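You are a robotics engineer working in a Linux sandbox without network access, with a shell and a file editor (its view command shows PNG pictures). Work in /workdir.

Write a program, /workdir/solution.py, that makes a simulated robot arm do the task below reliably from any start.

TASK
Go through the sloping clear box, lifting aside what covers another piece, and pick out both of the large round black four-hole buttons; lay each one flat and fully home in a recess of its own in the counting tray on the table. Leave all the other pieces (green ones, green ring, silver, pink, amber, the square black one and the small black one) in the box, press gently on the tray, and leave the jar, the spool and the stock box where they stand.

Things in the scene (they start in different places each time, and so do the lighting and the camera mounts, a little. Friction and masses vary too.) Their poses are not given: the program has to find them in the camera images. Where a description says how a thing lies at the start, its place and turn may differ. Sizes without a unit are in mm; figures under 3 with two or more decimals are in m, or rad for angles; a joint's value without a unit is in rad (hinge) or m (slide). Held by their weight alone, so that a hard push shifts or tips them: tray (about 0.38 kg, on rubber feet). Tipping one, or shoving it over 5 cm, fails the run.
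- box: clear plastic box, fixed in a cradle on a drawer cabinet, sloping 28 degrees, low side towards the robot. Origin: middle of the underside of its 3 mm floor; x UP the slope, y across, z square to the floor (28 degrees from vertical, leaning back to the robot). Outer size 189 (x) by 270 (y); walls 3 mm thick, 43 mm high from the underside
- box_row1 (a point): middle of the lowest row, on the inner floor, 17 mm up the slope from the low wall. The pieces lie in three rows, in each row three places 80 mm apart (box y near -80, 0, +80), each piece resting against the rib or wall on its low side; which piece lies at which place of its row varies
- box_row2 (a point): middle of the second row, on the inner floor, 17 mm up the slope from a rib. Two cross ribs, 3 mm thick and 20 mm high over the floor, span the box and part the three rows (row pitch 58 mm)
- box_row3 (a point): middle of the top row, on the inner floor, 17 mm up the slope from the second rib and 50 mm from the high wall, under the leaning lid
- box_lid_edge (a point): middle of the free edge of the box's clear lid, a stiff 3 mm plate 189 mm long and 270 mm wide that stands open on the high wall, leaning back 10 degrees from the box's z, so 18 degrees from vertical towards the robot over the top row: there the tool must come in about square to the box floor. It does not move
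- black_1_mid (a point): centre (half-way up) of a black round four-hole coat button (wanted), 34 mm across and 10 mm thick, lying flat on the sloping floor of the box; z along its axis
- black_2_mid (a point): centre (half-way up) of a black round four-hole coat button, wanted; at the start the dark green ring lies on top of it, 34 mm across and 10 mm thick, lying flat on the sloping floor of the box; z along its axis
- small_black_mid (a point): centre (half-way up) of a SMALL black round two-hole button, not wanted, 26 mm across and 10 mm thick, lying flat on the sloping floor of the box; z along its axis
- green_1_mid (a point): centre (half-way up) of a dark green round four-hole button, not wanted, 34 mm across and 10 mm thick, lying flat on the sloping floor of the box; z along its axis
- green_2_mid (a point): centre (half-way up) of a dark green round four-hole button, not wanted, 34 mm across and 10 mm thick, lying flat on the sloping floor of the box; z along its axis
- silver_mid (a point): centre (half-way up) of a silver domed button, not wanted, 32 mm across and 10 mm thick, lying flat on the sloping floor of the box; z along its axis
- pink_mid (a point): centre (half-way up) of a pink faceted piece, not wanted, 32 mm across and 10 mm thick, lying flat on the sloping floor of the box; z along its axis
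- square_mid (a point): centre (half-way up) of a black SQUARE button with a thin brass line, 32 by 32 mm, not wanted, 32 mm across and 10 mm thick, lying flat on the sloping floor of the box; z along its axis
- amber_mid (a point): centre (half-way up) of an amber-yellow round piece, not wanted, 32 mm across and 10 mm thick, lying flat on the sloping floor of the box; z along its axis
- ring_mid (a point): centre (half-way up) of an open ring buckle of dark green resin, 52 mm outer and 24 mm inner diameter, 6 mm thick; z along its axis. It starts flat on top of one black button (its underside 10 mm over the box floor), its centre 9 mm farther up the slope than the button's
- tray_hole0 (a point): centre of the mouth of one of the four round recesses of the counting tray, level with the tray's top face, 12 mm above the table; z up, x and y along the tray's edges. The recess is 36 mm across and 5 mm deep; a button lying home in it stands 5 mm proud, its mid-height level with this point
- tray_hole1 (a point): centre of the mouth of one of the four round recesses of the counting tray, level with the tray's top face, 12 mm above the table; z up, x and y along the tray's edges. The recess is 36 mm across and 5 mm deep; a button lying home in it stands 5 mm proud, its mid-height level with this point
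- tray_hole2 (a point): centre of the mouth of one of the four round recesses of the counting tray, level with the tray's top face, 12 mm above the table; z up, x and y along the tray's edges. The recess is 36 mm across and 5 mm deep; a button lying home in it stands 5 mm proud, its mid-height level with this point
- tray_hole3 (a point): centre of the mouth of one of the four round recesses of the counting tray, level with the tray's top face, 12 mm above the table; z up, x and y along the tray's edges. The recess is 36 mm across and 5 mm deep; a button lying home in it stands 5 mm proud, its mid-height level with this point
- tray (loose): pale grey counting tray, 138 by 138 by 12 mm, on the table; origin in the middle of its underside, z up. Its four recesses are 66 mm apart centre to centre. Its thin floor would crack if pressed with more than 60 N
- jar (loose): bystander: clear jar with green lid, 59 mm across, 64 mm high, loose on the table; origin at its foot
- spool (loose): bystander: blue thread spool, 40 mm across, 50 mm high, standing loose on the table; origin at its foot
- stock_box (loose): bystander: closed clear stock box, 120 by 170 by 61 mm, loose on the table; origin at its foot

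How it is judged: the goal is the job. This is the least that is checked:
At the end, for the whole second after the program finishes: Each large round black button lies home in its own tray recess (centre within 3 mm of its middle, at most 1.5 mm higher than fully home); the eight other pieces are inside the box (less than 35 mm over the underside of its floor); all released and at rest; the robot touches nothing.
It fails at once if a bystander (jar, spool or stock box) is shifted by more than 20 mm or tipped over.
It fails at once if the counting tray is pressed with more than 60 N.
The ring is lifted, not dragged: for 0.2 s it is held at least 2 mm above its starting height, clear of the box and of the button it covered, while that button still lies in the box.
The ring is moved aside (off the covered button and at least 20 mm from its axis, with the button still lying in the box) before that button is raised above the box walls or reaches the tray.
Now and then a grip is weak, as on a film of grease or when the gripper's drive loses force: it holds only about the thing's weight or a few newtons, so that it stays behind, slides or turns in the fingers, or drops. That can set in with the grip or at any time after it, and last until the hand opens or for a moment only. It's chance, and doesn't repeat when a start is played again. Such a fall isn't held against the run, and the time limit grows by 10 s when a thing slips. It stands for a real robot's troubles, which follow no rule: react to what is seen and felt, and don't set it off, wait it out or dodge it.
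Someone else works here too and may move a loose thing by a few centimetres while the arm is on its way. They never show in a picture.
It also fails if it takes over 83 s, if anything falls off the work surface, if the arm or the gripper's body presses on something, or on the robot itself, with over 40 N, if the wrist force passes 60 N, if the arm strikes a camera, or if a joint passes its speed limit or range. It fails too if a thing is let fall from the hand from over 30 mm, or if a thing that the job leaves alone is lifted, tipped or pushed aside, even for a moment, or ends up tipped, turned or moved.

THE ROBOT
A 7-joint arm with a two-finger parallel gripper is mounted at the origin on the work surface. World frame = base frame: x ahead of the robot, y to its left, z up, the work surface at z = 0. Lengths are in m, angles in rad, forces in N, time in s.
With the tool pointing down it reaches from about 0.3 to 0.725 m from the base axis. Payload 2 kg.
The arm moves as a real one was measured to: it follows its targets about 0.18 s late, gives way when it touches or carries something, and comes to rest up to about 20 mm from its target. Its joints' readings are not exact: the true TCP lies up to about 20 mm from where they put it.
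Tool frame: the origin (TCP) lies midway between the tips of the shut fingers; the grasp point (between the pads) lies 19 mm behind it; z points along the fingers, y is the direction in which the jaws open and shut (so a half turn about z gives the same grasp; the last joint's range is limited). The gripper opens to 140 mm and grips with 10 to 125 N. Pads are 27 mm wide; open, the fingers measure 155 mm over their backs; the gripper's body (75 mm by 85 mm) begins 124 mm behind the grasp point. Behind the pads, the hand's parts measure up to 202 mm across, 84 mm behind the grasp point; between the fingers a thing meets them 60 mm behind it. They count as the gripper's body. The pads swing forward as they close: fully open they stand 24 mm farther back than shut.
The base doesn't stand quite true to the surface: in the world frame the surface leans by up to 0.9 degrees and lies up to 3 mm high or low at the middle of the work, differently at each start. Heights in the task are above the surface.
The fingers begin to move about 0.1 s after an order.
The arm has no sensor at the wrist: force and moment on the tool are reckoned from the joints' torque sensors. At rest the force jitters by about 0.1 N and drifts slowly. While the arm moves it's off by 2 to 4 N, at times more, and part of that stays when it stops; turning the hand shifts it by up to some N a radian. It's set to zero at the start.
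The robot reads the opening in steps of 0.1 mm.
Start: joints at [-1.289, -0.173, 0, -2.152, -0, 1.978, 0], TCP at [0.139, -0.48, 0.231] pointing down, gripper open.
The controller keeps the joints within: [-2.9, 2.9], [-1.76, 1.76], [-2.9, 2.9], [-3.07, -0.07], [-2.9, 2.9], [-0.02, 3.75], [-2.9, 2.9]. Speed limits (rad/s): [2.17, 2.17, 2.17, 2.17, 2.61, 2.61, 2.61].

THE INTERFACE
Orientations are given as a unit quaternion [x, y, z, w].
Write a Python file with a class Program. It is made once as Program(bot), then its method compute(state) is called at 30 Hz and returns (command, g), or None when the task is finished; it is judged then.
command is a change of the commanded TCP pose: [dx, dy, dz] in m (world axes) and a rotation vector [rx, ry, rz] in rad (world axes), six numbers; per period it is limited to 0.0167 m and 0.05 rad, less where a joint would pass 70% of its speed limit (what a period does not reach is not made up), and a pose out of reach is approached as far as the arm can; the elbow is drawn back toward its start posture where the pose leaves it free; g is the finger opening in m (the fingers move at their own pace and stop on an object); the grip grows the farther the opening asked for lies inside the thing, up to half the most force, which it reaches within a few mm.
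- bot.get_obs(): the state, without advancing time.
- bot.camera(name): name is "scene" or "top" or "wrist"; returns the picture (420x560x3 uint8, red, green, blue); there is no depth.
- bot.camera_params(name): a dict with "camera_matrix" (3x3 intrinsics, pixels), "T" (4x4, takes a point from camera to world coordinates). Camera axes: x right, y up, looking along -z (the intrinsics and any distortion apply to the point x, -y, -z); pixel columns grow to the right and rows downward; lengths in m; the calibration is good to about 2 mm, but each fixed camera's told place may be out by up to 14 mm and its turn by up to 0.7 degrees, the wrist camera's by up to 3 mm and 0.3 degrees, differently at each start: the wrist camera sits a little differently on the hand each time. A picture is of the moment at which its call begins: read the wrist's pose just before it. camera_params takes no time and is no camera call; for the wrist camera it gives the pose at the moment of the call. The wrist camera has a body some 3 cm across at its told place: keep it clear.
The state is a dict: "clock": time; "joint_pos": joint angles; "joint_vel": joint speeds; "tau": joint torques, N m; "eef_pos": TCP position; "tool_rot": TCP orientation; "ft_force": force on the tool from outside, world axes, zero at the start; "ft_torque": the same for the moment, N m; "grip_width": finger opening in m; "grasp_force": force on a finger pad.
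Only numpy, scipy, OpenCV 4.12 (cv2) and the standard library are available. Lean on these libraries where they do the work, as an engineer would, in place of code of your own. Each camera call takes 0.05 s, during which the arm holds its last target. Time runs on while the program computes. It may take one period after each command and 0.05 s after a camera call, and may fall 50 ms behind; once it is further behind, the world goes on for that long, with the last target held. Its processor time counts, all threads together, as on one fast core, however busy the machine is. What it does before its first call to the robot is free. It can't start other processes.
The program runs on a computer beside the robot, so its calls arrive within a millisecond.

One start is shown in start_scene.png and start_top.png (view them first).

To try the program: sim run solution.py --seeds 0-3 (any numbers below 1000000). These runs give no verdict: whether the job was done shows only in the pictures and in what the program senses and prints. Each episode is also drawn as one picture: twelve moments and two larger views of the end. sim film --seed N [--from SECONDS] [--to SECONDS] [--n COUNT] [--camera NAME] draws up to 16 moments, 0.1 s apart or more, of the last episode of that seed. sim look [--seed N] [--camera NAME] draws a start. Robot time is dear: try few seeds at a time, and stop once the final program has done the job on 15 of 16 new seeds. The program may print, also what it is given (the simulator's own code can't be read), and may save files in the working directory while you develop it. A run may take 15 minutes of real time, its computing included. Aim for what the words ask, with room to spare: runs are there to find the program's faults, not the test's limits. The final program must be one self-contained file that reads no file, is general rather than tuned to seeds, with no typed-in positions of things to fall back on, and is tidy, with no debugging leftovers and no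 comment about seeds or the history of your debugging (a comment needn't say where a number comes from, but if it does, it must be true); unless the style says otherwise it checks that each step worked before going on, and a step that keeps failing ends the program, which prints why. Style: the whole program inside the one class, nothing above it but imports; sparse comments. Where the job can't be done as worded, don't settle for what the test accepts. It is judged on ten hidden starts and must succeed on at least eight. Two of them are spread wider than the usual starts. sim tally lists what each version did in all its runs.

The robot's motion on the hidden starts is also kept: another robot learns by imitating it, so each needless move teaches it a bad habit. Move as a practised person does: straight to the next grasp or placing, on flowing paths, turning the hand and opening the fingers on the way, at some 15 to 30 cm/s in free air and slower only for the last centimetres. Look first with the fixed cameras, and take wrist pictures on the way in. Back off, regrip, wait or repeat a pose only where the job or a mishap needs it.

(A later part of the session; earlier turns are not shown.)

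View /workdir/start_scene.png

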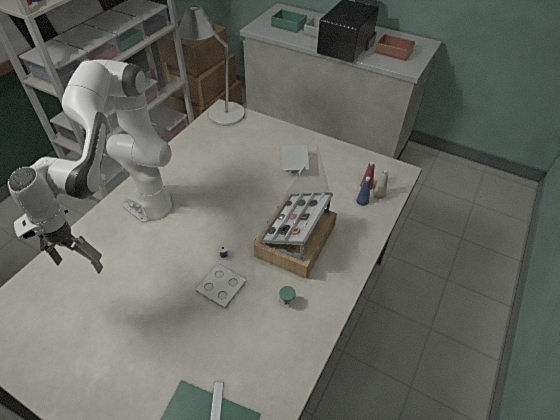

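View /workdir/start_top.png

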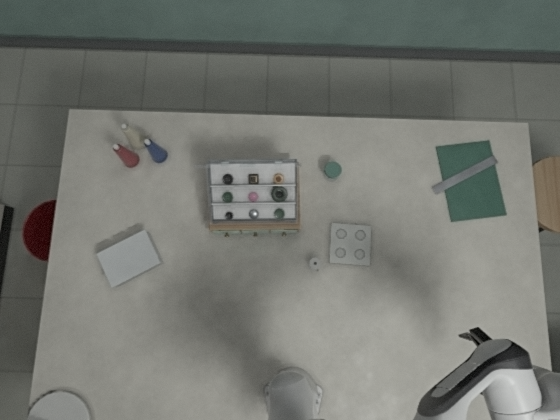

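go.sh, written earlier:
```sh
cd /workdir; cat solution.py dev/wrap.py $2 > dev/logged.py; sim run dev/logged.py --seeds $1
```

```bash
cd /workdir && cat -n solution.py | sed -n 1,400p
```

```bash
cd /workdir && cat -n solution.py | sed -n 400,900p
```

```bash
cd /workdir && cat dev/go.sh dev/wrap.py dev/ed.py; ls dev; sim tally
```

```text
     1	import cv2
     2	import numpy as np
     3	from scipy.interpolate import BSpline
     4	from scipy.spatial.transform import Rotation
     5	
     6	
     7	class Program:
     8	    """Free button to the tray, ring to the place it left, uncovered button to the tray."""
     9	
    10	    # Box frame
    11	    SLOPE = np.radians(28)
    12	    FLOOR, RIB_TOP = 0.003, 0.023
    13	    ROWS, COLUMNS, RIBS = (-0.0745, -0.0165, 0.0415), (-0.08, 0.0, 0.08), (-0.035, 0.023)
    14	    HALF_X, HALF_Y = 0.0915, 0.132
    15	    # Tray frame, with its origin in the top face
    16	    HOLES = 0.033 * np.array([[1, 1, 0], [-1, 1, 0], [-1, -1, 0], [1, -1, 0]])
    17	    HOLE_R, HOLE_DEPTH, TRAY_TOP, TRAY_HALF = 0.018, 0.005, 0.012, 0.069
    18	    # bite: how far the fingertips reach below the top face
    19	    BUTTON = dict(name="button", r=0.017, thick=0.010, bite=0.0055)
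    20	    BUTTON_HOLES = HOLES * 0.0034 / 0.033
    21	    RING = dict(name="ring", r=0.026, thick=0.006, bite=0.007)
    22	    # Arm: links as (a, d, alpha), and its response per joint and at the flange (linear, angular)
    23	    LINKS = ((0, 0.333, 0), (0, 0, -90), (0, 0.316, 90), (0.0825, 0, 90),
    24	             (-0.0825, 0.384, -90), (0, 0, 90), (0.088, 0, 90))
    25	    FLANGE = 0.244
    26	    TIP_UNSEEN = 0.0033  # the fingers touch this far ahead of their visible edge
    27	    STIFFNESS = ([40, 30, 50, 25, 35, 25, 10], 340, 12)
    28	    DAMPING = ([4.5, 6.7, 5.6, 5.6, 3.4, 2.2, 1.1], 32, 1.6)
    29	    INERTIA = ([0.3, 0.6, 0.3, 0.1, 0.06, 0.06, 0.06], 4.5, 0)
    30	    FRICTION = np.array([0.63, 0.79, 0.51, 0.78, 0.6, 0.67, 0.33])
    31	    SAG = np.array([0.13, -1.1, 0.05, 0.72, 0, 0, 0.03])
    32	    DOWN = np.diag([1.0, -1.0, -1.0])
    33	    TRIES = 5
    34	
    35	    class Failed(Exception):
    36	        """The job cannot go on."""
    37	
    38	    class Missed(Exception):
    39	        """A step did not work and may be tried again."""
    40	
    41	    def __init__(self, bot):
    42	        cv2.setNumThreads(1)
    43	        self.bot = bot
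    44	        self.job = self.run()
    45	        self.time = None
    46	        self.grip = 0.14
    47	        self.held = None
    48	        self.filled = []
    49	        self.dbg6 = []
    50	        self.mount = np.zeros(3)
    51	        self.box_seen = self.tray_seen = self.last_look = -np.inf
    52	        self.twist = np.zeros(6)
    53	        self.trim, self.lean = np.zeros(7), np.zeros(7)
    54	        self.force_zero = np.zeros(3)
    55	
    56	    def compute(self, state):
    57	        self.sense(state)
    58	        if self.time is None:
    59	            self.time = self.now
    60	            self.aim = self.ref = self.sent = self.pose
    61	        try:
    62	            next(self.job)
    63	        except StopIteration:
    64	            return None
    65	        except self.Failed as why:
    66	            print("Stopped:", why)
    67	            return None
    68	        return self.servo(), self.grip
    69	
    70	    # ---- the job
    71	
    72	    def run(self):
    73	        self.survey()
    74	        yield
    75	        button, ring, covered = self.wanted
    76	        yield from self.fetch(button, self.seat)
    77	        yield from self.fetch(ring, self.set_aside)
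    78	        yield from self.fetch(covered, self.seat)
    79	        for _ in range(3):
    80	            yield from self.withdraw(0.06)
    81	            astray = self.missing((button, covered))
    82	            if astray is None:
    83	                print("Both buttons lie in the tray.")
    84	                return
    85	            print(f"{self.now:.1f} s, button: it is no longer in its recess")
    86	            self.filled.remove(astray["hole"])
    87	            yield from self.fetch(astray, self.seat, lost=True)
    88	        raise self.Failed("the buttons do not stay in their recesses")
    89	
    90	    def missing(self, buttons):
    91	        view = self.picture("wrist")
    92	        self.track_tray(view)
    93	        for button in buttons:
    94	            top = self.seated_top(button["hole"])
    95	            in_sight = self.sample(view["free"], self.project(view, top[:3, 3] + 0.007 * self.circle(8)[None])).all()
    96	            offset = self.find_face(view, top, 0.004)
    97	            self.dbg6.append((in_sight, offset))
    98	            if in_sight and (offset is None or np.linalg.norm(offset) > 0.0025):
    99	                return button
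   100	
   101	    def fetch(self, piece, put, lost=False):
   102	        for attempt in range(self.TRIES):
   103	            try:
   104	                if (attempt or lost) and (yield from self.recover(piece)):
   105	                    return
   106	                if not self.held:
   107	                    yield from self.pick(piece)
   108	                yield from put(piece)
   109	                return
   110	            except self.Missed as why:
   111	                print(f"{self.now:.1f} s, {piece['name']}: {why}")
   112	        raise self.Failed(f"the {piece['name']} could not be moved in {self.TRIES} tries")
   113	
   114	    def pick(self, piece):
   115	        size, boxed = 2 * piece["r"], piece["boxed"]
   116	        piece["seen"] = -np.inf
   117	
   118	        def grasp(height):
   119	            x, y, top = piece["at"]
   120	            if boxed:
   121	                row = min(self.ROWS, key=lambda r: abs(r + 0.0105 - x))
   122	                x = np.clip(x, row + 0.003, row + 0.018)
   123	            z = top - piece["bite"] - self.setback(size) + height
   124	            return self.base(piece) @ self.frame([x, y, z], self.rot([0, 0, piece["turn"]]) @ self.DOWN)
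   125	
   126	        def look(view):
   127	            if not boxed or self.track_box(view):
   128	                self.track_piece(view, piece)
   129	
   130	        def opening():
   131	            to_wall = self.HALF_Y - abs(piece["at"][1]) - piece["r"] if boxed else 1
   132	            return size + 2 * np.clip(to_wall - 0.0105, 0.002, piece["slack"])
   133	
   134	        touched = yield from self.approach(grasp, look, lambda: piece["seen"], boxed, opening,
   135	                                           gate=0.02, end=0 if boxed else -0.025, speed=0.04 if boxed else 0.025)
   136	        if not boxed and touched:
   137	            # Outside the box the height is known only by touch.
   138	            piece["at"][2] = self.pose[2, 3] + self.setback(self.grip) + piece["proud"]
   139	            self.aim = grasp(max(piece["bite"] + 0.001 - piece["proud"], 0))
   140	        elif not boxed or touched and self.height(grasp) > piece["bite"] - 0.002:
   141	            raise self.Missed("the fingers did not get down beside it")
   142	        start, firm = self.now, 0
   143	        while firm < 2 and self.now - start < 1.2:
   144	            self.grip = max(size - 0.005, self.grip - (0.003 if boxed else 0.0015))
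   145	            yield
   146	            firm = firm + 1 if self.state["grasp_force"] > 15 else 0
   147	        if self.empty() or self.state["grip_width"] > size + 0.002:
   148	            raise self.Missed("it is not between the fingers")
   149	        x, _, z = self.apply(np.linalg.inv(self.pose) @ self.base(piece), piece["at"])
   150	        piece["in_hand"] = np.array([x, 0, z])
   151	        self.held = piece
   152	        piece["left"] = True
   153	
   154	    def set_aside(self, ring):
   155	        def spot(height):
   156	            x = min(self.RIBS[1] + 0.006 + ring["r"] - ring["in_hand"][0], 0.062)
   157	            y = np.clip(self.wanted[0]["home"][1], self.COLUMNS[0], self.COLUMNS[2])
   158	            under = max(ring["in_hand"][2] + ring["thick"], -self.setback(2 * ring["r"]))
   159	            return self.box @ self.frame([x, y, self.FLOOR + under + 0.0005 + height], self.DOWN)
   160	
   161	        def look(view):
   162	            self.track_box(view)
   163	            self.track_held(view)
   164	
   165	        touched = yield from self.approach(spot, look, lambda: self.box_seen, True, gate=0.023, end=0, speed=0.04)
   166	        if touched and self.height(spot) > 0.012:
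   167	            raise self.Missed("it met something on the way down")
   168	        ring["at"] = self.apply(np.linalg.inv(self.box) @ self.pose, ring["in_hand"])
   169	        yield from self.release(2 * ring["r"] + 0.01)
   170	        if self.find_ring(self.picture("wrist"), self.box, ring["at"], 0.015) is None:
   171	            raise self.Missed("it does not lie where it was put")
   172	
   173	    def seat(self, button):
   174	        hole = self.choose_hole()
   175	        turn = self.yaw(self.box)
   176	
   177	        def mouth(height):
   178	            hand = self.upright(turn)
   179	            under = button["in_hand"] + [0, 0, button["thick"]]
   180	            return self.frame(self.apply(self.tray, self.HOLES[hole] + [0, 0, height]) - hand @ under, hand)
   181	
   182	        def look(view):
   183	            self.track_tray(view)
   184	            self.track_held(view)
   185	
   186	        room = min(self.HOLE_DEPTH, button["in_hand"][2] + button["thick"] + self.setback(2 * button["r"]))
   187	        for _ in range(2):
   188	            yield from self.approach(mouth, look, lambda: self.tray_seen, False,
   189	                                     gate=0.005, end=-room - 0.004, speed=0.02, tolerance=0.0006)
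   190	            entered = self.height(mouth) < -room / 2
   191	            if entered:
   192	                break
   193	        button.update(boxed=False, turn=turn, at=self.apply(self.pose, button["in_hand"]))
   194	        yield from self.release(2 * button["r"] + 0.014)
   195	        if not (yield from self.is_home(button, hole, sure=entered and not button["strayed"])):
   196	            raise self.Missed("it does not lie flat in the recess")
   197	
   198	    def release(self, opening):
   199	        self.held, self.grip = None, opening
   200	        start = self.now
   201	        while self.state["grip_width"] < opening - 0.002:
   202	            if self.now - start > 1.5:
   203	                raise self.Failed("the fingers do not open")
   204	            yield
   205	
   206	    def is_home(self, button, hole, sure):
   207	        """See that the button is centred in the recess and, where in doubt, feel that it lies flat."""
   208	        view = self.picture("wrist")
   209	        self.track_tray(view, hidden=[hole])
   210	        offset = self.find_face(view, self.seated_top(hole), 0.004)
   211	        self.dbg4 = offset
   212	        if offset is None or np.linalg.norm(offset) > 0.002:
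   213	            return False
   214	        if not sure or np.linalg.norm(offset) > 0.0014:
   215	            hand = self.upright(self.yaw(self.aim @ self.frame(np.zeros(3), self.DOWN)))
   216	            face = lambda height: self.frame(self.apply(self.seated_top(hole), [0, 0, height]), hand)
   217	            yield from self.withdraw(0.016)
   218	            self.grip = 0.004
   219	            yield from self.approach(face, None, None, False, gate=0.008, end=-0.004, speed=0.015)
   220	            if self.height(face) > 0.0018:
   221	                return False
   222	        button["hole"] = hole
   223	        self.filled.append(hole)
   224	        return True
   225	
   226	    def seated_top(self, hole):
   227	        return self.tray @ self.frame(self.HOLES[hole] + [0, 0, self.BUTTON["thick"] - self.HOLE_DEPTH])
   228	
   229	    def upright(self, turn):
   230	        """The hand's rotation square to the table."""
   231	        return self.tray[:3, :3] @ self.rot([0, 0, turn - self.yaw(self.tray)]) @ self.DOWN
   232	
   233	    def choose_hole(self):
   234	        """A free recess clear of the box and the bystanders, with the others in the wrist camera's view."""
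   235	        holes = self.apply(self.tray, self.HOLES)
   236	        cost = 4 * np.maximum(0.11 - self.to_cabinet(holes), 0) - holes @ self.footing()[:3, 0]
   237	        cost += 4 * np.maximum(0.08 - self.to_bystanders(holes), 0)
   238	        cost[self.filled] = np.inf
   239	        return int(cost.argmin())
   240	
   241	    # ---- mishaps
   242	
   243	    def recover(self, piece):
   244	        """Get ready for another try. Tells whether the piece already lies well."""
   245	        if self.held:
   246	            yield from self.withdraw(0.08)
   247	            return False
   248	        if self.state["grip_width"] < 0.02:
   249	            yield from self.withdraw(0.015)
   250	        self.grip = 2 * piece["r"] + 0.017
   251	        piece["strayed"] = True
   252	        lookouts = [(lambda h: self.box @ self.frame([0.035, 0, 0.11 + h / 5], self.DOWN), True),
   253	                    (lambda h: self.frame(self.tray[:3, 3] + [0, 0, 0.2 + h / 5], self.footing()[:3, :3] @ self.DOWN),
   254	                     False)]
   255	        while not (yield from self.locate(piece)):
   256	            if not lookouts:
   257	                raise self.Failed(f"the {piece['name']} is nowhere in sight")
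   258	            goal, boxed = lookouts.pop(0)
   259	            yield from self.travel(goal, 0, boxed, opening=lambda: 0.1)
   260	        if piece["boxed"]:
   261	            self.size_up_in_box(piece)
   262	            dx, dy, _ = np.abs(piece["at"] - self.wanted[2]["at"])
   263	            return piece["name"] == "ring" and (dx > 0.048 or dy > 0.066)
   264	        if piece["name"] == "ring":
   265	            raise self.Failed("the ring has fallen out of the box")
   266	        x, y, _ = self.apply(np.linalg.inv(self.tray), piece["at"])
   267	        apart = np.linalg.norm(self.HOLES[:, :2] - [x, y], axis=1)
   268	        if apart.min() < 0.0025 and "felt" not in piece:
   269	            piece["felt"] = True
   270	            if (yield from self.is_home(piece, int(apart.argmin()), sure=False)):
   271	                return True
   272	            yield from self.withdraw(0.015)
   273	        self.size_up_outside(piece, on_tray=max(abs(x), abs(y)) < self.TRAY_HALF, recess=apart.min())
   274	        return False
   275	
   276	    def locate(self, piece):
   277	        """Look until two sightings agree."""
   278	        start, last = self.now, None
   279	        while self.now - start < (1.2 if last is None else 3):
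   280	            pause = self.now
   281	            while self.now - pause < 0.2:
   282	                yield
   283	            boxed, at = self.sight(piece)
   284	            if at is not None and last is not None and np.linalg.norm(at - last) < 0.004:
   285	                piece.update(boxed=boxed, at=at)
   286	                return True
   287	            last = at
   288	        return False
   289	
   290	    def sight(self, piece):
   291	        view = self.picture("wrist")
   292	        self.track_box(view)
   293	        at = self.find_piece(view, self.box, piece, [0, 0, 0.015], 0.125)
   294	        if at is not None and abs(at[0]) < self.HALF_X:
   295	            return True, at
   296	        if piece["name"] == "ring":
   297	            return False, None
   298	        self.track_tray(view)
   299	        near = np.r_[(self.tray[:2, 3] + self.box[:2, 3]) / 2, self.tray[2, 3]]
   300	        for name in ("wrist", "scene", "top"):
   301	            if name != "wrist":
   302	                view = self.picture(name)
   303	                view["free"] = self.changes(view, self.first_views[name])
   304	            at = self.find_button(view, np.eye(4), near, 0.42)
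   305	            if at is not None:
   306	                return False, at
   307	        return False, None
   308	
   309	    def changes(self, view, first):
   310	        """The pixels around what has turned dark since the start, the hand left out."""
   311	        view["T"] = first["T"]
   312	        now, before = (cv2.blur(v["grey"], (3, 3)) for v in (view, first))
   313	        changed = cv2.dilate(np.uint8(now < 0.55 * before), np.ones((9, 9)))
   314	        axis = self.project(view, self.apply(self.pose, [[0, 0, -0.02], [0, 0, -0.08], [0, 0, -0.3]])).astype(int)
   315	        cv2.line(changed, axis[0], axis[1], 0, 24)
   316	        return cv2.line(changed, axis[1], axis[2], 0, 50)
   317	
   318	    def size_up_in_box(self, piece):
   319	        """Set a dropped piece's height, and the room for the fingers, from what lies around it."""
   320	        gone = [p["home"] for p in self.wanted if p["name"] == "button" and (p["left"] or p is piece)]
   321	        others = [p for p in self.places() if all(np.linalg.norm((p - g)[:2]) > 0.03 for g in gone)]
   322	        x, y, _ = piece["at"]
   323	        dx, dy = np.abs(np.array(others)[:, :2] - [x, y]).T
   324	        on_piece = np.hypot(dx, dy).min() < piece["r"] + 0.009
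   325	        on_rib = np.abs(np.array(self.RIBS) - x).min() < piece["r"] - 0.005
   326	        raised = on_piece or on_rib and piece["name"] == "ring"
   327	        piece["at"][2] = self.FLOOR + piece["thick"] + (0.01 if raised else 0)
   328	        piece["bite"] = 0.0045 if raised and piece["name"] == "ring" else self.BUTTON["bite"]
   329	        gaps = np.r_[self.HALF_Y - abs(y), [] if raised else dy[dx < 0.03] - 0.017] - piece["r"]
   330	        piece.update(turn=0.0, slack=np.clip(gaps.min() - 0.01, 0.002, 0.006))
   331	
   332	    def size_up_outside(self, button, on_tray, recess):
   333	        """Set a stray button's height, and turn the jaws to where they have room."""
   334	        proud = button["thick"] - (self.HOLE_DEPTH if recess < 0.0025 else 0.0025 if recess < 0.015 else 0)
   335	        button["at"][2] = self.tray[2, 3] + proud - (0 if on_tray else self.TRAY_TOP)
   336	        # A button tilted on a rim is levelled by gripping it across the last grip.
   337	        liked = button["turn"] + (np.pi / 2 if recess < 0.0025 and "felt" in button else 0)
   338	        costs = {}
   339	        for turn in self.yaw(self.box) + np.radians(np.arange(-90, 91, 10)):
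   340	            parts = lambda points: button["at"] + np.array(points) @ self.rot([0, 0, turn]).T
   341	            pads = parts([[x, y, 0] for x in (-0.0135, 0.0135) for y in (-0.034, -0.018, 0.018, 0.034)])
   342	            hand = parts([[0, -0.075, 0], [0, 0.075, 0], [-0.085, 0, 0], [0.04, 0, 0]])
   343	            gaps = [self.to_bystanders(pads) - 0.015, self.to_cabinet(hand)]
   344	            gaps += [np.linalg.norm((pads - self.apply(self.tray, self.HOLES[k]))[:, :2], axis=1) - 0.017
   345	                     for k in self.filled]
   346	            if not on_tray:
   347	                gaps.append(np.abs(self.apply(np.linalg.inv(self.tray), pads)[:, :2]).max(axis=1) - self.TRAY_HALF)
   348	            costs[turn] = np.maximum(0.008 - np.concatenate(gaps), 0).sum() + 0.002 * np.sin(turn - liked) ** 2
   349	        button.update(turn=min(costs, key=costs.get), proud=proud, slack=0.0085)
   350	
   351	    def to_cabinet(self, points):
   352	        outside = np.abs(self.apply(np.linalg.inv(self.footing()), points)[:, :2]) - [0.115, 0.15]
   353	        return np.linalg.norm(np.maximum(outside, 0), axis=1) + np.minimum(outside.max(axis=1), 0)
   354	
   355	    def to_bystanders(self, points):
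   356	        gaps = [np.linalg.norm((points - at)[:, :2], axis=1) - radius for at, radius in self.bystanders]
   357	        return np.min(gaps + [np.ones(len(points))], axis=0)
   358	
   359	    # ---- motion
   360	
   361	    def approach(self, goal, look, seen, boxed, opening=None, *, gate, end, speed, tolerance=0.002):
   362	        """Go to the goal and sink onto it, below `gate` only when lined up. Tells whether the hand touched."""
   363	        level = gate + 0.008
   364	        yield from self.travel(goal, level, boxed, look, seen, opening, speed)
   365	        start, lined_up = self.now, False
   366	        while True:
   367	            if look and (not lined_up or self.height(goal) > 0.014):
   368	                self.glance(look)
   369	            if not lined_up:
   370	                self.force_zero += 0.2 * (self.state["ft_force"] - self.force_zero)
   371	                aside = np.linalg.norm(self.apply(np.linalg.inv(goal(0)), self.pose[:3, 3])[:2])
   372	                lined_up = level < gate + 0.002 and aside < tolerance * max(1, self.now - start)
   373	                lined_up = lined_up and (not seen or self.now - seen() < 1)
   374	                if self.now - start > 3:
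   375	                    raise self.Missed("the hand cannot be lined up")
   376	            level = max(end if lined_up else gate, level - speed * self.dt)
   377	            self.aim = goal(level)
   378	            if self.pressure() > 4 and (lined_up or self.pressure() > 8):
   379	                self.halt()
   380	                return True
   381	            if level == end and (self.height(goal) < end + 0.0015 or self.now - start > 5):
   382	                return False
   383	            yield from self.step()
   384	
   385	    def travel(self, goal, hover, boxed, look=None, seen=None, opening=None, arrival=0.03):
   386	        """Go to `hover` over the goal, clear of the box's walls and lid."""
   387	        start = self.aim
   388	        x, y, z = self.apply(np.linalg.inv(self.box), start[:3, 3])
   389	        inside = abs(x) < 0.13 and abs(y) < 0.16
   390	        below = np.linalg.norm(self.apply(np.linalg.inv(goal(0)), start[:3, 3])[:2]) < 0.006
   391	        rise = max((0.065 if boxed else 0.09) - z if inside else 0.11 - start[2, 3], 0)
   392	        leave = [start @ self.frame([0, 0, -k * rise]) for k in (0.4, 1)]
   393	
   394	        def route():
   395	            if below:
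   396	                return [goal(hover + 0.004), goal(hover)]
   397	            if inside and boxed:
   398	                return leave + [goal(hover + 0.035), goal(hover + 0.012), goal(hover)]
   399	            arrive = [goal(0.1), goal(hover + 0.03), goal(hover)]
   400	            if inside == boxed:
```

```text
   400	            if inside == boxed:
   401	                return leave + arrive
   402	            ends = (leave[1], arrive[0]) if inside else (arrive[0], leave[1])
   403	            return leave + [self.gate(*ends)] + arrive
   404	
   405	        yield from self.follow(route, look, seen, opening, arrival)
   406	
   407	    def gate(self, inner, outer):
   408	        """Where a move crosses the box's rim: high, in front of the lid, and still mostly tilted."""
   409	        footing = self.footing()
   410	        a, b = (self.apply(np.linalg.inv(footing), pose[:3, 3]) for pose in (inner, outer))
   411	        line = np.linspace(a, b, 300)
   412	        out = (np.abs(line[:, 1]) > 0.21) | (line[:, 0] < -0.2)
   413	        x, y, z = line[out.argmax() if out.any() else -1]
   414	        x = min(x, -0.04)
   415	        z = max(z, 0.1 + max(x, -0.1) * np.tan(self.SLOPE))
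   416	        turned = self.moved(inner, 0.3 * self.gap(outer, inner))
   417	        return self.frame(self.apply(footing, [x, y, z]), turned[:3, :3])
   418	
   419	    def withdraw(self, by):
   420	        start = self.aim
   421	        yield from self.follow(lambda: [start @ self.frame([0, 0, -k * by]) for k in (0.5, 1)])
   422	        while np.linalg.norm(self.twist[:3]) > 0.01:
   423	            yield
   424	
   425	    def follow(self, route, look=None, seen=None, opening=None, arrival=0.03):
   426	        """Move the aim along a spline that is redrawn as the pictures correct its poses."""
   427	        grid = np.linspace(0, 1, 80)
   428	        start, u, speed, left, waited = self.aim, 0.0, 0.0, np.inf, 0.0
   429	        while u < 1:
   430	            if look and left < 0.26:
   431	                self.glance(look)
   432	            points = np.array([self.gap(pose, start) for pose in [start] + route()])
   433	            spline = BSpline(np.r_[0, 0, np.linspace(0, 1, len(points) - 1), 1, 1], points, 2)
   434	            steps = np.diff(spline(grid), axis=0)
   435	            steps = np.maximum(np.linalg.norm(steps[:, :3], axis=1), 0.3 * np.linalg.norm(steps[:, 3:], axis=1))
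   436	            length = np.r_[0, np.cumsum(steps + 1e-9)]
   437	            done = np.interp(u, grid, length)
   438	            left = length[-1] - done
   439	            speed = min(0.26, speed + 0.6 * self.dt, arrival + 2.3 * left)
   440	            if seen and left < 0.05 and self.now - seen() > 1:
   441	                speed, waited = 0.0, waited + self.dt
   442	                if waited > 1.2:
   443	                    raise self.Missed("the wrist camera does not show where to go")
   444	            u = np.interp(done + speed * self.dt, length, grid)
   445	            self.aim = self.moved(start, spline(u))
   446	            if opening and (left < 0.03 or np.linalg.norm(self.gap(self.pose, start)[:3]) > 0.025):
   447	                self.grip = opening()
   448	            self.force_zero += 0.1 * (self.state["ft_force"] - self.force_zero)
   449	            yield from self.step()
   450	
   451	    def step(self):
   452	        if np.linalg.norm(self.state["ft_force"]) > 25:
   453	            raise self.Failed("the hand ran into something")
   454	        if self.held and self.empty():
   455	            self.held = None
   456	            raise self.Missed("it slipped from the fingers")
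   457	        yield
   458	
   459	    def empty(self):
   460	        return self.state["grasp_force"] < 1 and self.state["grip_width"] < self.grip + 0.001
   461	
   462	    def halt(self):
   463	        self.aim = self.ref = self.pose
   464	        self.twist = np.zeros(6)
   465	
   466	    def height(self, goal):
   467	        return -self.apply(np.linalg.inv(goal(0)), self.pose[:3, 3])[2]
   468	
   469	    def pressure(self):
   470	        return (self.force_zero - self.state["ft_force"]) @ self.pose[:3, 2]
   471	
   472	    def sense(self, state):
   473	        self.state, self.now = state, state["clock"]
   474	        self.pose = self.frame(state["eef_pos"], Rotation.from_quat(state["tool_rot"]).as_matrix())
   475	
   476	    @property
   477	    def dt(self):
   478	        return float(np.clip(self.now - self.time, 1 / 30, 0.12))
   479	
   480	    def servo(self):
   481	        """Make the arm follow a smoothed copy of the aim, against its lag and its joints' friction."""
   482	        mass, drag, delay, dt = 0.008, 0.16, 0.1, self.dt
   483	        self.time = self.now
   484	        for _ in range(3):
   485	            self.twist = (self.twist * mass + self.gap(self.aim, self.ref) * dt / 3) / (mass + drag * dt / 3)
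   486	            self.ref = self.moved(self.ref, self.twist * dt / 3)
   487	        jacobian = self.jacobian()
   488	        inverse = np.linalg.pinv(jacobian, rcond=0.01)
   489	        v = inverse @ self.twist
   490	        a = inverse @ (self.gap(self.aim, self.ref) - drag * self.twist) / mass
   491	        error = inverse @ self.gap(self.ref, self.pose) - delay * v + delay ** 2 / 2 * a
   492	        moving = inverse @ jacobian @ self.state["joint_vel"]
   493	        elbow = self.state["joint_vel"] - moving
   494	        heading = v + elbow + 0.04 * a + 2.2 * (error - np.clip(error, -7e-4, 7e-4))
   495	        self.lean = np.clip(self.lean + np.clip(500 * heading, -12, 12) * dt, -1, 1)
   496	        self.trim = np.clip(self.trim + 3 * np.clip(error, -0.01, 0.01) * dt, -0.04, 0.04)
   497	        turn = jacobian[3:]
   498	        slide = jacobian[:3] - np.cross(turn.T, self.FLANGE * self.pose[:3, 2]).T
   499	        stiffness, damping, inertia = (np.diag(joints) + linear * slide.T @ slide + angular * turn.T @ turn
   500	                                       for joints, linear, angular in (self.STIFFNESS, self.DAMPING, self.INERTIA))
   501	        torque = (damping @ (v + elbow + 4.5 * error) + inertia @ (a + 5.5 * (v - delay * a - moving))
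   502	                  + self.FRICTION * self.lean + self.SAG)
   503	        extra = np.linalg.solve(stiffness, torque) - drag * v - mass * a + self.trim
   504	        command = self.gap(self.moved(self.aim, jacobian @ extra), self.sent)
   505	        command /= max(1, np.linalg.norm(command[:3]) / 0.0165, np.linalg.norm(command[3:]) / 0.049,
   506	                       np.abs(inverse @ command).max() / 0.047)
   507	        self.sent = self.moved(self.sent, command)
   508	        return command
   509	
   510	    def jacobian(self):
   511	        link, axes, arms = np.eye(4), [], []
   512	        for (a, d, alpha), q in zip(self.LINKS, self.state["joint_pos"]):
   513	            link = link @ self.frame([a, 0, 0], self.rot([np.radians(alpha), 0, 0]))
   514	            link = link @ self.frame([0, 0, d], self.rot([0, 0, q]))
   515	            axes.append(link[:3, 2])
   516	            arms.append(self.pose[:3, 3] - link[:3, 3])
   517	        return np.hstack([np.cross(axes, arms), axes]).T
   518	
   519	    # ---- the first look
   520	
   521	    def survey(self):
   522	        top, side = self.picture("top"), self.picture("scene")
   523	        self.calibrate(self.picture("wrist"))
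   524	        level = self.frame([0, 0, self.TRAY_TOP])
   525	        trays = [self.find_tray(view, level, [0.5, 0], [0.4, 0.65]) for view in (top, side)]
   526	        if trays[0] is None:
   527	            raise self.Failed("the tray is not in sight")
   528	        self.tray = trays[0]
   529	        # Both cameras see the tray at a known height, which shows how far they disagree.
   530	        if trays[1] is not None and np.linalg.norm(self.gap(*trays)[:3]) < 0.08:
   531	            side["T"] = self.frame(self.gap(*trays)[:3]) @ side["T"]
   532	        self.find_box(top, side)
   533	        self.sort_pieces(top)
   534	        jar, spool = self.find_tint(top, 1, 0.064, 0.059), self.find_tint(side, 2, 0.025, 0.04)
   535	        self.bystanders = [(at, r) for at, r in ((jar, 0.03), (spool, 0.02)) if at is not None]
   536	        self.first_views = dict(top=top, scene=side)
   537	
   538	    def calibrate(self, view):
   539	        """Find how the wrist camera sits on the hand from where it sees the fingertips."""
   540	        width = self.state["grip_width"]
   541	        z = -self.setback(width) - self.TIP_UNSEEN
   542	        points, normals = [], []
   543	        for s in (-1, 1):
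   544	            points += [[x, s * width / 2, z] for x in np.linspace(-0.006, 0.006, 10)]
   545	            normals += [[0, -s, 0]] * 10
   546	            points += [[-0.0135, s * (width / 2 + y), z] for y in np.linspace(0.002, 0.005, 5)]
   547	            normals += [[-1, 0, 0]] * 5
   548	        view = dict(view, free=np.ones_like(view["free"]))
   549	        model = np.array(points), np.array(normals, float), 0
   550	        hand, miss, _ = self.fit(view, view["hand"], model, (0.007, 0.005, 0.002), [0.005] * 3 + [1e-6] * 3)
   551	        if np.mean(miss < 0.0007) < 0.7:
   552	            raise self.Failed("the wrist camera does not show the fingertips")
   553	        self.mount = -self.apply(np.linalg.inv(view["hand"]), hand[:3, 3])
   554	
   555	    def pink_spots(self, view, count):
   556	        a, b = cv2.split(cv2.GaussianBlur(self.lab(view["image"])[..., 1:], (0, 0), 2))
   557	        pink = a - 0.5 * np.abs(b)
   558	        pink -= np.maximum(cv2.blur(pink, (25, 25)), 0)
   559	        y, x = np.nonzero((pink == cv2.dilate(pink, np.ones((15, 15)))) & (pink > 1))
   560	        return np.c_[x, y][np.argsort(-pink[y, x])[:count]]
   561	
   562	    def places(self, z=0.011):
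   563	        return np.array([[x, y, z] for x in self.ROWS for y in self.COLUMNS])
   564	
   565	    def find_box(self, top, side):
   566	        """Triangulate the pink piece, then turn the grid of places about it until all nine are taken."""
   567	        views, darkness = (top, side), []
   568	        for view in views:
   569	            shade = view["image"].min(axis=2).astype(np.float32)
   570	            around = cv2.morphologyEx(shade, cv2.MORPH_CLOSE, np.ones((19, 19)))
   571	            darkness.append(cv2.GaussianBlur(1 - shade / (around + 1), (0, 0), 2))
   572	        grid = np.vstack([self.places(), [[x, y, 0.005] for x in self.ROWS for y in (-0.04, 0.04)]])
   573	        weights = np.r_[np.full(9, 1 / 9), np.full(6, -1 / 6)]
   574	        eyes = [view["T"][:3, 3] for view in views]
   575	        best, self.box = 0.4, None
   576	        rays = self.rays(side, self.pink_spots(side, 40))
   577	        for a in self.rays(top, self.pink_spots(top, 3)):
   578	            for b in rays:
   579	                reach = np.linalg.lstsq(np.c_[a, -b], eyes[1] - eyes[0], rcond=None)[0]
   580	                ends = eyes[0] + reach[0] * a, eyes[1] + reach[1] * b
   581	                if np.linalg.norm(ends[0] - ends[1]) > 0.06 or not 0.02 < ends[0][2] < 0.35:
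   582	                    continue
   583	                yaws = np.arctan2(ends[0][1], ends[0][0]) + np.radians(np.arange(-60, 61))
   584	                turns = Rotation.from_euler("ZY", np.c_[yaws, np.full_like(yaws, -self.SLOPE)]).as_matrix()
   585	                for place in self.places():
   586	                    spread = (grid - place) @ turns.transpose(0, 2, 1)
   587	                    score = sum(self.sample(dark, self.project(view, end + spread)) @ weights
   588	                                for view, dark, end in zip(views, darkness, ends))
   589	                    if score.max() > best:
   590	                        best, turn = score.max(), turns[score.argmax()]
   591	                        self.box = self.frame(ends[0] - turn @ place, turn)
   592	        if self.box is None:
   593	            raise self.Failed("the box is not in sight")
   594	
   595	    def find_tint(self, view, channel, height, size):
   596	        """A green (channel 1) or blue (channel 2) patch of the given size near the tray, if there is one."""
   597	        half, cell = 0.3, 0.002
   598	        centre = np.r_[self.tray[:2, 3], height]
   599	        tint = cv2.blur(self.lab(self.flatten(view, np.eye(4), centre, [half, half], cell))[..., channel], (5, 5))
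   600	        _, _, stats, centres = cv2.connectedComponentsWithStats(np.uint8(tint < np.median(tint) - 5))
   601	        misfit = np.abs(stats[:, 2:4] * cell - size).max(axis=1)
   602	        if misfit.min() < 0.02:
   603	            return centre + np.r_[centres[misfit.argmin(), ::-1] * cell - half, 0]
   604	
   605	    def sort_pieces(self, top):
   606	        """The ring is the widest piece; the free button is the top row's piece with no yellow in it."""
   607	        places, lab = self.places(0.013), self.lab(top["image"])
   608	        colour = lambda points: self.sample(lab, self.project(top, self.apply(self.box, places[:, None] + points)))
   609	        arcs = self.circle(24)[np.r_[3:8, 17:22]]
   610	        flanks = colour(0.022 * arcs + [0.009, 0, 0])[..., 0].mean(axis=1)
   611	        yellow = colour(np.vstack([r * self.circle(12) for r in (0.006, 0.009, 0.012)]))[..., 2].mean(axis=1)
   612	        free, covered = places[6 + yellow[6:].argmin()], places[3 + flanks[3:6].argmin()]
   613	        self.dbg = np.sort(yellow[6:]), np.sort(flanks[3:6])
   614	        untouched = dict(boxed=True, left=False, strayed=False, turn=0.0, slack=0.006)
   615	        self.wanted = [dict(kind, at=at, home=at, **untouched) for kind, at in
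   616	                       ((self.BUTTON, free), (self.RING, covered + [0.009, 0, 0.006]), (self.BUTTON, covered))]
   617	
   618	    # ---- wrist pictures
   619	
   620	    def glance(self, look):
   621	        if self.now - self.last_look > 0.22:
   622	            self.last_look = self.now
   623	            look(self.picture("wrist"))
   624	
   625	    def box_edges(self):
   626	        """Thirty points on each of the white floor's sides and ends, and sixty along each rib's bright top."""
   627	        along_x, along_y = np.linspace(-0.085, 0.085, 30), np.linspace(-0.125, 0.125, 30)
   628	        lines = [(np.c_[along_x, np.full((30, 2), [s * self.HALF_Y, self.FLOOR])], [0, -s, 0]) for s in (-1, 1)]
   629	        cross = [(s * self.HALF_X, 0, self.FLOOR, -s) for s in (-1, 1)]
   630	        cross += [(x, y, self.RIB_TOP, 1) for x in self.RIBS for y in (-0.002, 0.002)]
   631	        lines += [(np.c_[np.full(30, x), along_y + y, np.full(30, z)], [s, 0, 0]) for x, y, z, s in cross]
   632	        points, normals = np.vstack([p for p, _ in lines]), np.repeat([n for _, n in lines], 30, axis=0)
   633	        return points, normals, 0.003 * (points[:, 2] == self.RIB_TOP)
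   634	
   635	    def track_box(self, view):
   636	        model = points, normals, widths = self.box_edges()
   637	        eye = self.apply(np.linalg.inv(self.box), view["T"][:3, 3])
   638	        # Seen from outside, the cradle hides the near edge of the floor.
   639	        hidden = (np.sum((eye - points) * normals, axis=1) < -0.015) & (widths == 0)
   640	        points[hidden] *= 100
   641	        # From close by too little of the box shows to tell its tilt.
< truncated lines 243-268 >
... level, centre, half, yaws=range(0, 90, 3)):
   668	        """Match the recesses' dark circles on the plane `level`. It takes three to tell which is which."""
   669	        cell = 0.002
   670	        window = (level, [*centre, 0], half, cell)
   671	        match = self.match(self.flatten(view, *window, layer="grey"), 14,
   672	                           lambda r: -np.exp(-((r * cell - 0.017) / 0.003) ** 2))
   673	        match *= self.flatten(view, *window, layer="free")
   674	        scores, at, turn = self.find_pattern(match, self.HOLES / cell, yaws)
   675	        self.dbg5 = scores * 10
   676	        if np.sort(scores)[1] > 0.3:
   677	            return level @ self.frame([*(at * cell + centre), 0], turn)
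   678	
   679	    def track_tray(self, view, hidden=()):
   680	        holes = np.delete(self.HOLES, [*self.filled, *hidden], axis=0)
   681	        rim = np.tile(self.circle(40), (len(holes), 1))
   682	        out = np.repeat(self.circle(4), 20, axis=0)
   683	        outline = self.TRAY_HALF * out + np.tile(np.linspace(-0.062, 0.062, 20), 4)[:, None] * np.cross([0, 0, 1], out)
   684	        model = np.vstack([np.repeat(holes, 40, axis=0) + self.HOLE_R * rim, outline]), np.vstack([rim, -out]), 0
   685	        close = self.now - self.tray_seen < 1 and view["hand"][2, 3] - self.tray[2, 3] < 0.05
   686	        prior = [0.003] * 3 + [0.002, 0.002, 0.02] if close else [0.02] * 3 + [0.008, 0.008, 0.1]
   687	
   688	        def settle(tray, reaches):
   689	            tray, miss, shown = self.fit(view, tray, model, reaches, prior)
   690	            if np.sum(miss[:len(rim)] < 0.0007) < max(0.55 * shown[:len(rim)].sum(), 35):
   691	                return False
   692	            self.tray, self.tray_seen = tray, self.now
   693	            return True
   694	
   695	        if self.tray_seen > 0 and settle(self.tray, (0.004, 0.0025, 0.0015)):
   696	            return True
   697	        tray = self.find_tray(view, self.tray, [0, 0], [0.14, 0.14], range(-24, 25, 3))
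   698	        return tray is not None and settle(tray, (0.006, 0.004, 0.003, 0.0015))
   699	
   700	    def find_face(self, view, face, span):
   701	        """The middle of a button's four holes in the frame `face`, which lies in its top."""
   702	        cell = 0.0004
   703	        half = [cell * round((span + 0.007) / cell)] * 2
   704	        grey = self.flatten(view, face, [0, 0, -0.0007], half, cell, layer="grey")
   705	        match = self.match(grey, 7, lambda r: np.exp(-(r * cell / 0.0012) ** 2))
   706	        scores, at, turn = self.find_pattern(match, self.BUTTON_HOLES / cell, range(0, 90, 6))
   707	        self.dbg2 = scores * 10
   708	        if np.sort(scores)[1] < 0.55 or scores.min() < 0.2:
   709	            return None
   710	        grid = np.moveaxis(np.indices(match.shape), 0, -1) - np.array(match.shape) // 2
   711	        holes = (self.BUTTON_HOLES @ turn.T)[:, :2] / cell
   712	        weights = [match ** 4 * (np.linalg.norm(grid - at - hole, axis=2) < 4) for hole in holes]
   713	        centres = [np.tensordot(w, grid) / w.sum() for w in weights]
   714	        return np.r_[np.average(centres - holes, axis=0, weights=scores ** 2) * cell, 0]
   715	
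   716	    @staticmethod
   717	    def match(grey, n, profile):
   718	        """How well a round pattern, given by its profile, fits at each pixel."""
   719	        pattern = profile(np.hypot(*np.mgrid[-n:n + 1, -n:n + 1])).astype(np.float32)
   720	        return np.pad(np.maximum(cv2.matchTemplate(grey, pattern, cv2.TM_CCOEFF_NORMED), 0), n)
   721	
   722	    def find_pattern(self, match, spots, yaws):
   723	        """Each spot's score, and their offset from the middle of `match` and turn, where they score best."""
   724	        best = None
   725	        for yaw in np.radians(yaws):
   726	            turn = self.rot([0, 0, yaw])
   727	            layers = np.array([np.roll(match, -c[:2], axis=(0, 1)) for c in np.rint(spots @ turn.T).astype(int)])
   728	            i, j = np.unravel_index(layers.sum(axis=0).argmax(), match.shape)
   729	            if best is None or layers[:, i, j].sum() > best[0].sum():
   730	                best = layers[:, i, j], np.array([i, j]) - np.array(match.shape) // 2, turn
   731	        return best
   732	
   733	    def track_piece(self, view, piece):
   734	        span = 0.012 if self.now - piece["seen"] < 1 else 0.035
   735	        at = self.find_piece(view, self.base(piece), piece, piece["at"], span)
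   736	        if at is not None:
   737	            piece.update(at=at, seen=self.now)
   738	            if not piece["left"]:
   739	                piece["home"] = at
   740	
   741	    def track_held(self, view):
   742	        piece = self.held
   743	        top = view["hand"] @ self.frame(piece["in_hand"], self.DOWN)
   744	        if piece["name"] == "ring":
   745	            at = self.find_ring(dict(view, free=self.hand_mask(view)), top, np.zeros(3), 0.012)
   746	        else:
   747	            at = self.find_face(view, top, 0.01)
   748	        if at is not None:
   749	            piece["in_hand"] = piece["in_hand"] + self.DOWN @ at
   750	
   751	    def find_piece(self, view, base, piece, near, span):
   752	        """The middle of the piece's top face in the frame `base`, at the height of `near`."""
   753	        return (self.find_ring if piece["name"] == "ring" else self.find_button)(view, base, np.array(near), span)
   754	
   755	    def find_ring(self, view, base, near, span):
   756	        cell, n = 0.001, 31
   757	        window = (base, near - [0, 0, 0.003], [(int(span / cell) + n) * cell] * 2, cell)
   758	        r, g, b = cv2.split(self.flatten(view, *window).astype(np.float32))
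   759	        green = np.clip((g - (r + b) / 2) / (g + 10), 0, 0.08) * self.flatten(view, *window, layer="free")
   760	        match = self.match(green, n, lambda radius: np.clip(7.5 - np.abs(radius - 19), 0, 1))
   761	        self.dbg = match.max()
   762	        if match.max() > 0.55:
   763	            crest = cv2.moments(np.maximum(match - 0.95 * match.max(), 0))
   764	            return near + np.r_[np.array([crest["m01"], crest["m10"]]) / crest["m00"] * cell - window[2], 0]
   765	
   766	    def find_button(self, view, base, near, span):
   767	        """A colourless dark disc of the right size; in a wrist picture its four holes give the centre."""
   768	        searching = span > 0.05
   769	        cell = 0.002 if searching else 0.001
   770	        size = self.BUTTON["r"] / cell
   771	        n = int(size) + 4
   772	        half = np.full(2, (int(span / cell) + n) * cell)
   773	        window = (base, near - [0, 0, 0.003], half, cell)
   774	        lab = self.lab(self.flatten(view, *window))
   775	        free = self.flatten(view, *window, layer="free").astype(np.float32)
   776	        slopes = np.gradient(cv2.GaussianBlur(lab[..., 0], (0, 0), 1))
   777	        weight = free / (np.hypot(*slopes) + 2)
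   778	        offsets = np.mgrid[-n:n + 1, -n:n + 1].astype(np.float32)
   779	        radius = np.hypot(*offsets) + 1e-6
   780	        band, face = np.exp(-((radius - size) / 1.2) ** 2), np.float32(radius < 0.8 * size)
   781	        sweep = lambda image, kernel: cv2.matchTemplate(image, kernel, cv2.TM_CCORR)
   782	        score = sum(sweep(slope * weight, band * offset / radius) for slope, offset in zip(slopes, offsets))
   783	        score /= np.maximum(sweep(free, band), 0.6 * band.sum())
   784	        light, a, b = (sweep(lab[..., k], face) / face.sum() for k in range(3))
   785	        score *= (a > -2.5) & (np.hypot(a, b) < 6)
   786	        if searching:
   787	            score *= light < 0.8 * np.median(lab[..., 0])
   788	        seated = self.apply(np.linalg.inv(base) @ self.tray, self.HOLES[self.filled])
   789	        for _ in range(5):
   790	            i, j = np.unravel_index(score.argmax(), score.shape)
   791	            self.dbg = score.max(), a[i, j], b[i, j], light[i, j] / np.median(lab[..., 0])
   792	            roundness = score[i, j]
   793	            if roundness < 0.4:
   794	                return None
   795	            cv2.circle(score, (int(j), int(i)), n // 2, 0, -1)
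   796	            at = near + np.r_[(np.array([i, j]) + n) * cell - half, 0]
   797	            if (np.linalg.norm((seated - at)[:, :2], axis=1) < (0.015 if view["wrist"] else 0.035)).any():
   798	                continue
   799	            shift = self.find_face(view, base @ self.frame(at), 0.005) if view["wrist"] else 0
   800	            if shift is not None:
   801	                return at + shift
   802	            if not searching and roundness > 0.7:
   803	                return at
   804	
   805	    def fit(self, view, pose, model, reaches, prior):
   806	        """Move a pose until the model's edges, each lighter along its normal, lie on the picture's.
   807	
   808	        Returns the pose, how far each point still is from its edge, and which points are in sight.
   809	        """
   810	        points, normals, widths = model
   811	        trust = np.where(widths > 0, 3, 1) / 0.0006 ** 2
   812	        stiffness, total = 1 / np.square(prior), np.zeros(6)
   813	        for reach in reaches:
   814	            eye = self.apply(np.linalg.inv(pose), view["T"][:3, 3])
   815	            offsets = np.linspace(-reach, reach, 25)
   816	            probes = points[:, None] + offsets[:, None] * normals[:, None]
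   817	            rise, free = self.contrast(view, pose, probes, normals, widths)
   818	            shown = free[:, 4:21].all(axis=1)
   819	            peak = (rise * (1 - 0.3 * (offsets / reach) ** 2)).argmax(axis=1)
   820	            top = rise[np.arange(len(peak)), peak]
   821	            crest = np.maximum(rise - 0.7 * top[:, None], 0) * (np.abs(offsets - offsets[peak, None]) < 0.0011)
   822	            shift = crest @ offsets / (crest.sum(axis=1) + 1e-9)
   823	            found = shown & (top > 4) & (peak > 0) & (peak < 24)
   824	            planes = np.cross(np.cross([0, 0, 1], normals), points + shift[:, None] * normals - eye)
   825	            planes /= np.linalg.norm(planes, axis=1, keepdims=True)
   826	            miss = shift * np.sum(planes * normals, axis=1)
   827	            rows = np.hstack([planes, np.cross(points, planes)])
   828	            move = np.zeros(6)
   829	            for scale in np.geomspace(reach, max(reach / 6, 0.0004), 5):
   830	                weight = found / (1 + ((miss - rows @ move) / scale) ** 2) ** 2 * trust
   831	                move = np.linalg.solve(rows.T * weight @ rows + np.diag(stiffness),
   832	                                       rows.T @ (weight * miss) - stiffness * total)
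   833	            total += move
   834	            pose = pose @ self.frame(move[:3], self.rot(move[3:]))
   835	        self.fitdbg = pose, points + shift[:, None] * normals, found, miss - rows @ move
   836	        return pose, np.where(found, np.abs(miss - rows @ move), np.inf), shown
   837	
   838	    def contrast(self, view, pose, probes, normals, widths):
   839	        """How much lighter the picture gets along the normals, and whether the hand leaves it free.
   840	
   841	        Where a width is given, the picture has to get darker again that much farther on.
   842	        """
   843	        blur = 0.0016 * np.linalg.norm(view["T"][:3, 3] - pose[:3, 3])
   844	        half = np.reshape(widths, (-1, 1, 1)) / 2
   845	        pixels = [self.project(view, self.apply(pose, probes + (s * half + t * blur) * normals[:, None]))
   846	                  for s in (-1, 1) for t in (-1, 1)]
   847	        a, b, c, d = (self.sample(view["grey"], p) for p in pixels)
   848	        rise = np.where(half[..., 0] > 0, np.sqrt(np.maximum(b - a, 0) * np.maximum(c - d, 0)), b - a)
   849	        return rise, self.sample(view["free"], pixels[0]) & self.sample(view["free"], pixels[3])
   850	
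   851	    # ---- cameras
   852	
   853	    def picture(self, name):
   854	        self.sense(self.bot.get_obs())
   855	        params = self.bot.camera_params(name)
   856	        image = self.bot.camera(name)
   857	        view = dict(image=image, K=np.array(params["camera_matrix"]), T=np.array(params["T"]),
   858	                    grey=cv2.cvtColor(image, cv2.COLOR_RGB2GRAY).astype(np.float32),
   859	                    wrist=name == "wrist", hand=self.pose, width=self.state["grip_width"])
   860	        if view["wrist"]:
   861	            view["T"][:3, 3] += self.pose[:3, :3] @ self.mount
   862	            view["free"] = self.hand_mask(view, self.held)
   863	        else:
   864	            view["free"] = np.ones(image.shape[:2], np.uint8)
   865	        self.sense(self.bot.get_obs())
   866	        return view
   867	
   868	    def hand_mask(self, view, piece=None):
   869	        """The pixels that the hand, and the piece in it, leave free."""
   870	        free = np.ones(view["grey"].shape, np.uint8)
   871	        shape = np.array([[-1, -2], [14, -2], [28, 15], [45, 15], [48, 36], [92, 36], [300, 205], [12, 300],
   872	                          [12, 95], [-2, 42]])
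   873	        for s in (-1, 1):
   874	            corner = [-0.0135, s * view["width"] / 2, -self.setback(view["width"]) - self.TIP_UNSEEN]
   875	            tip = self.project(view, self.apply(view["hand"], corner))
   876	            cv2.fillPoly(free, [np.rint(tip + shape * [-s, 1]).astype(np.int32)], 0)
   877	        free[int(tip[1]) + 130:] = 0
   878	        if piece:
   879	            rim = piece["in_hand"] + (piece["r"] + 0.004) * self.circle(24) + [0, 0, piece["thick"] / 2]
   880	            cv2.fillPoly(free, [self.project(view, self.apply(view["hand"], rim)).astype(np.int32)], 0)
   881	        return free
   882	
   883	    def flatten(self, view, base, centre, half, cell, layer="image"):
   884	        """The picture as seen square to a plane of `base`: rows run along x, columns along y."""
   885	        corner = np.array(centre, float) - [*half, 0]
   886	        grid = np.array([[0, cell, corner[0]], [cell, 0, corner[1]], [0, 0, corner[2]], [0, 0, 1]])
   887	        warp = view["K"] @ self.DOWN @ (np.linalg.inv(view["T"]) @ base @ grid)[:3]
   888	        size = tuple(int(round(2 * h / cell)) + 1 for h in half[::-1])
   889	        border = cv2.BORDER_CONSTANT if layer == "free" else cv2.BORDER_REPLICATE
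   890	        return cv2.warpPerspective(view[layer], warp, size, flags=cv2.INTER_LINEAR | cv2.WARP_INVERSE_MAP,
   891	                                   borderMode=border)
   892	
   893	    def project(self, view, points):
   894	        seen = (points - view["T"][:3, 3]) @ view["T"][:3, :3] @ self.DOWN @ view["K"].T
   895	        return seen[..., :2] / np.maximum(seen[..., 2:], 1e-3)
   896	
   897	    def rays(self, view, pixels):
   898	        return np.c_[pixels, np.ones(len(pixels))] @ np.linalg.inv(view["K"]).T @ self.DOWN @ view["T"][:3, :3].T
   899	
   900	    @staticmethod
```

```text
cd /workdir; cat solution.py dev/wrap.py $2 > dev/logged.py; sim run dev/logged.py --seeds $1


import pickle, time as _time, os
class _Bot:
    def __init__(s,bot,pics): s.b=bot;s.pics=pics
    def get_obs(s): return s.b.get_obs()
    def camera_params(s,n): return s.b.camera_params(n)
    def camera(s,n):
        st=s.b.get_obs();p=s.b.camera_params(n);im=s.b.camera(n);s.pics.append(dict(st=st,K=p['camera_matrix'],T=p['T'],img=im,name=n));return im
_Base=Program
class Program(_Base):
    def __init__(s,bot):
        s.pics=[];s.log=[];s.ev=[];super().__init__(_Bot(bot,s.pics));np.set_printoptions(precision=1,suppress=True,linewidth=200)
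    def note(s,*a): s.ev.append((s.now,)+a)
    def picture(s,n):
        import copy
        v=super().picture(n)
        s.pics[-1]['ctx']=copy.deepcopy({k:getattr(s,k,None) for k in 'box tray held filled mount wanted box_seen tray_seen bystanders'.split()});return v
    def travel(s,*a,**k):
        yield from super().travel(*a,**k);s.t0=s.now
    def approach(s,goal,*a,**k):
        r=yield from super().approach(goal,*a,**k)
        w=[w for w in s.wanted if 'seen' in w][-1]
        print('%.1f lower %.1fs touched=%d off'%(s.now,s.now-s.t0,r),s.apply(np.linalg.inv(goal(0)),s.pose[:3,3])*[1e3,1e3,-1e3],*(('at',w['at']*1e3) if not s.held else ('hand',s.held['in_hand']*1e3)));return r
    def is_home(s,*a,**k):
        r=yield from super().is_home(*a,**k);print('  home',r,k,None if s.dbg4 is None else s.dbg4*1e3,s.dbg2);return r
    def sight(s,p):
        r=super().sight(p);print('  %.1f sight'%s.now,r[0],None if r[1] is None else r[1]*1e3);return r
    def compute(s,st):
        try: r=super().compute(st)
        except Exception:
            import traceback;print(traceback.format_exc());r=None
        if r is None:
            name='%d'%(abs(s.pics[0]['T'][0,3]*1e5));print('log',name,[(bool(a),None if b is None else b[:2]*1e3) for a,b in s.dbg6])
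            pickle.dump((s.log,s.pics),open('/workdir/dev/runs/%s.pkl'%name,'wb'))
        else: s.log.append(dict(s.state,aim=s.aim,ref=s.ref,sent=s.sent,pose=s.pose,twist=s.twist,g=s.grip,zero=s.force_zero.copy(),box=s.box,tray=s.tray))
        return r
s=open('/workdir/solution.py').read()
def cut(a,b,new):
    global s
    i=s.index(a);j=s.index(b,i);s=s[:i]+new+s[j:]
def rep(a,b):
    global s
    assert a in s,a
    s=s.replace(a,b)
def save(): open('/workdir/solution.py','w').write(s)
a.py
armsim.py
clear.py
coarse.py
d0
d1
dyn.py
ed.py
ev.py
ex.py
fr.py
go.sh
grab.py
ident.py
ident2.py
ident3.py
ident4.py
kin.py
logged.py
off.py
pl.py
plot.py
runs
seq.py
tune.py
vw.py
wrap.py
version 1, dev/grab.py: 24 runs, on seeds 0-23; peak wrist force 0 N, highest fall 0 mm, largest shift of a thing to be left alone 0 mm
version 2, dev/ex.py: 2 runs, on seeds 3-4; peak wrist force 1 N, highest fall 0 mm, largest shift of a thing to be left alone 0 mm
version 3, dev/logged.py: 2 runs, on seeds 3-4; peak wrist force 28 N, highest fall 3 mm, largest shift of a thing to be left alone 0 mm
version 4, dev/logged.py: 2 runs, on seeds 3-4; peak wrist force 22 N, highest fall 0 mm, largest shift of a thing to be left alone 0 mm
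version 5, dev/logged.py: 2 runs, on seeds 3-4; peak wrist force 5 N, highest fall 0 mm, largest shift of a thing to be left alone 0 mm
version 6, dev/logged.py: 2 runs, on seeds 3-4; peak wrist force 13 N, highest fall 2 mm, largest shift of a thing to be left alone 0 mm
version 7, dev/logged.py: 4 runs, on seeds 4-7; peak wrist force 9 N, highest fall 4 mm, largest shift of a thing to be left alone 0 mm
version 8, dev/logged.py: 6 runs, on seeds 4,8-12; peak wrist force 10 N, highest fall 3 mm, largest shift of a thing to be left alone 0 mm
version 9, dev/logged.py: 8 runs, on seeds 9,13-19; peak wrist force 8 N, highest fall 1 mm, largest shift of a thing to be left alone 0 mm
The program as it stands hasn't run.
```

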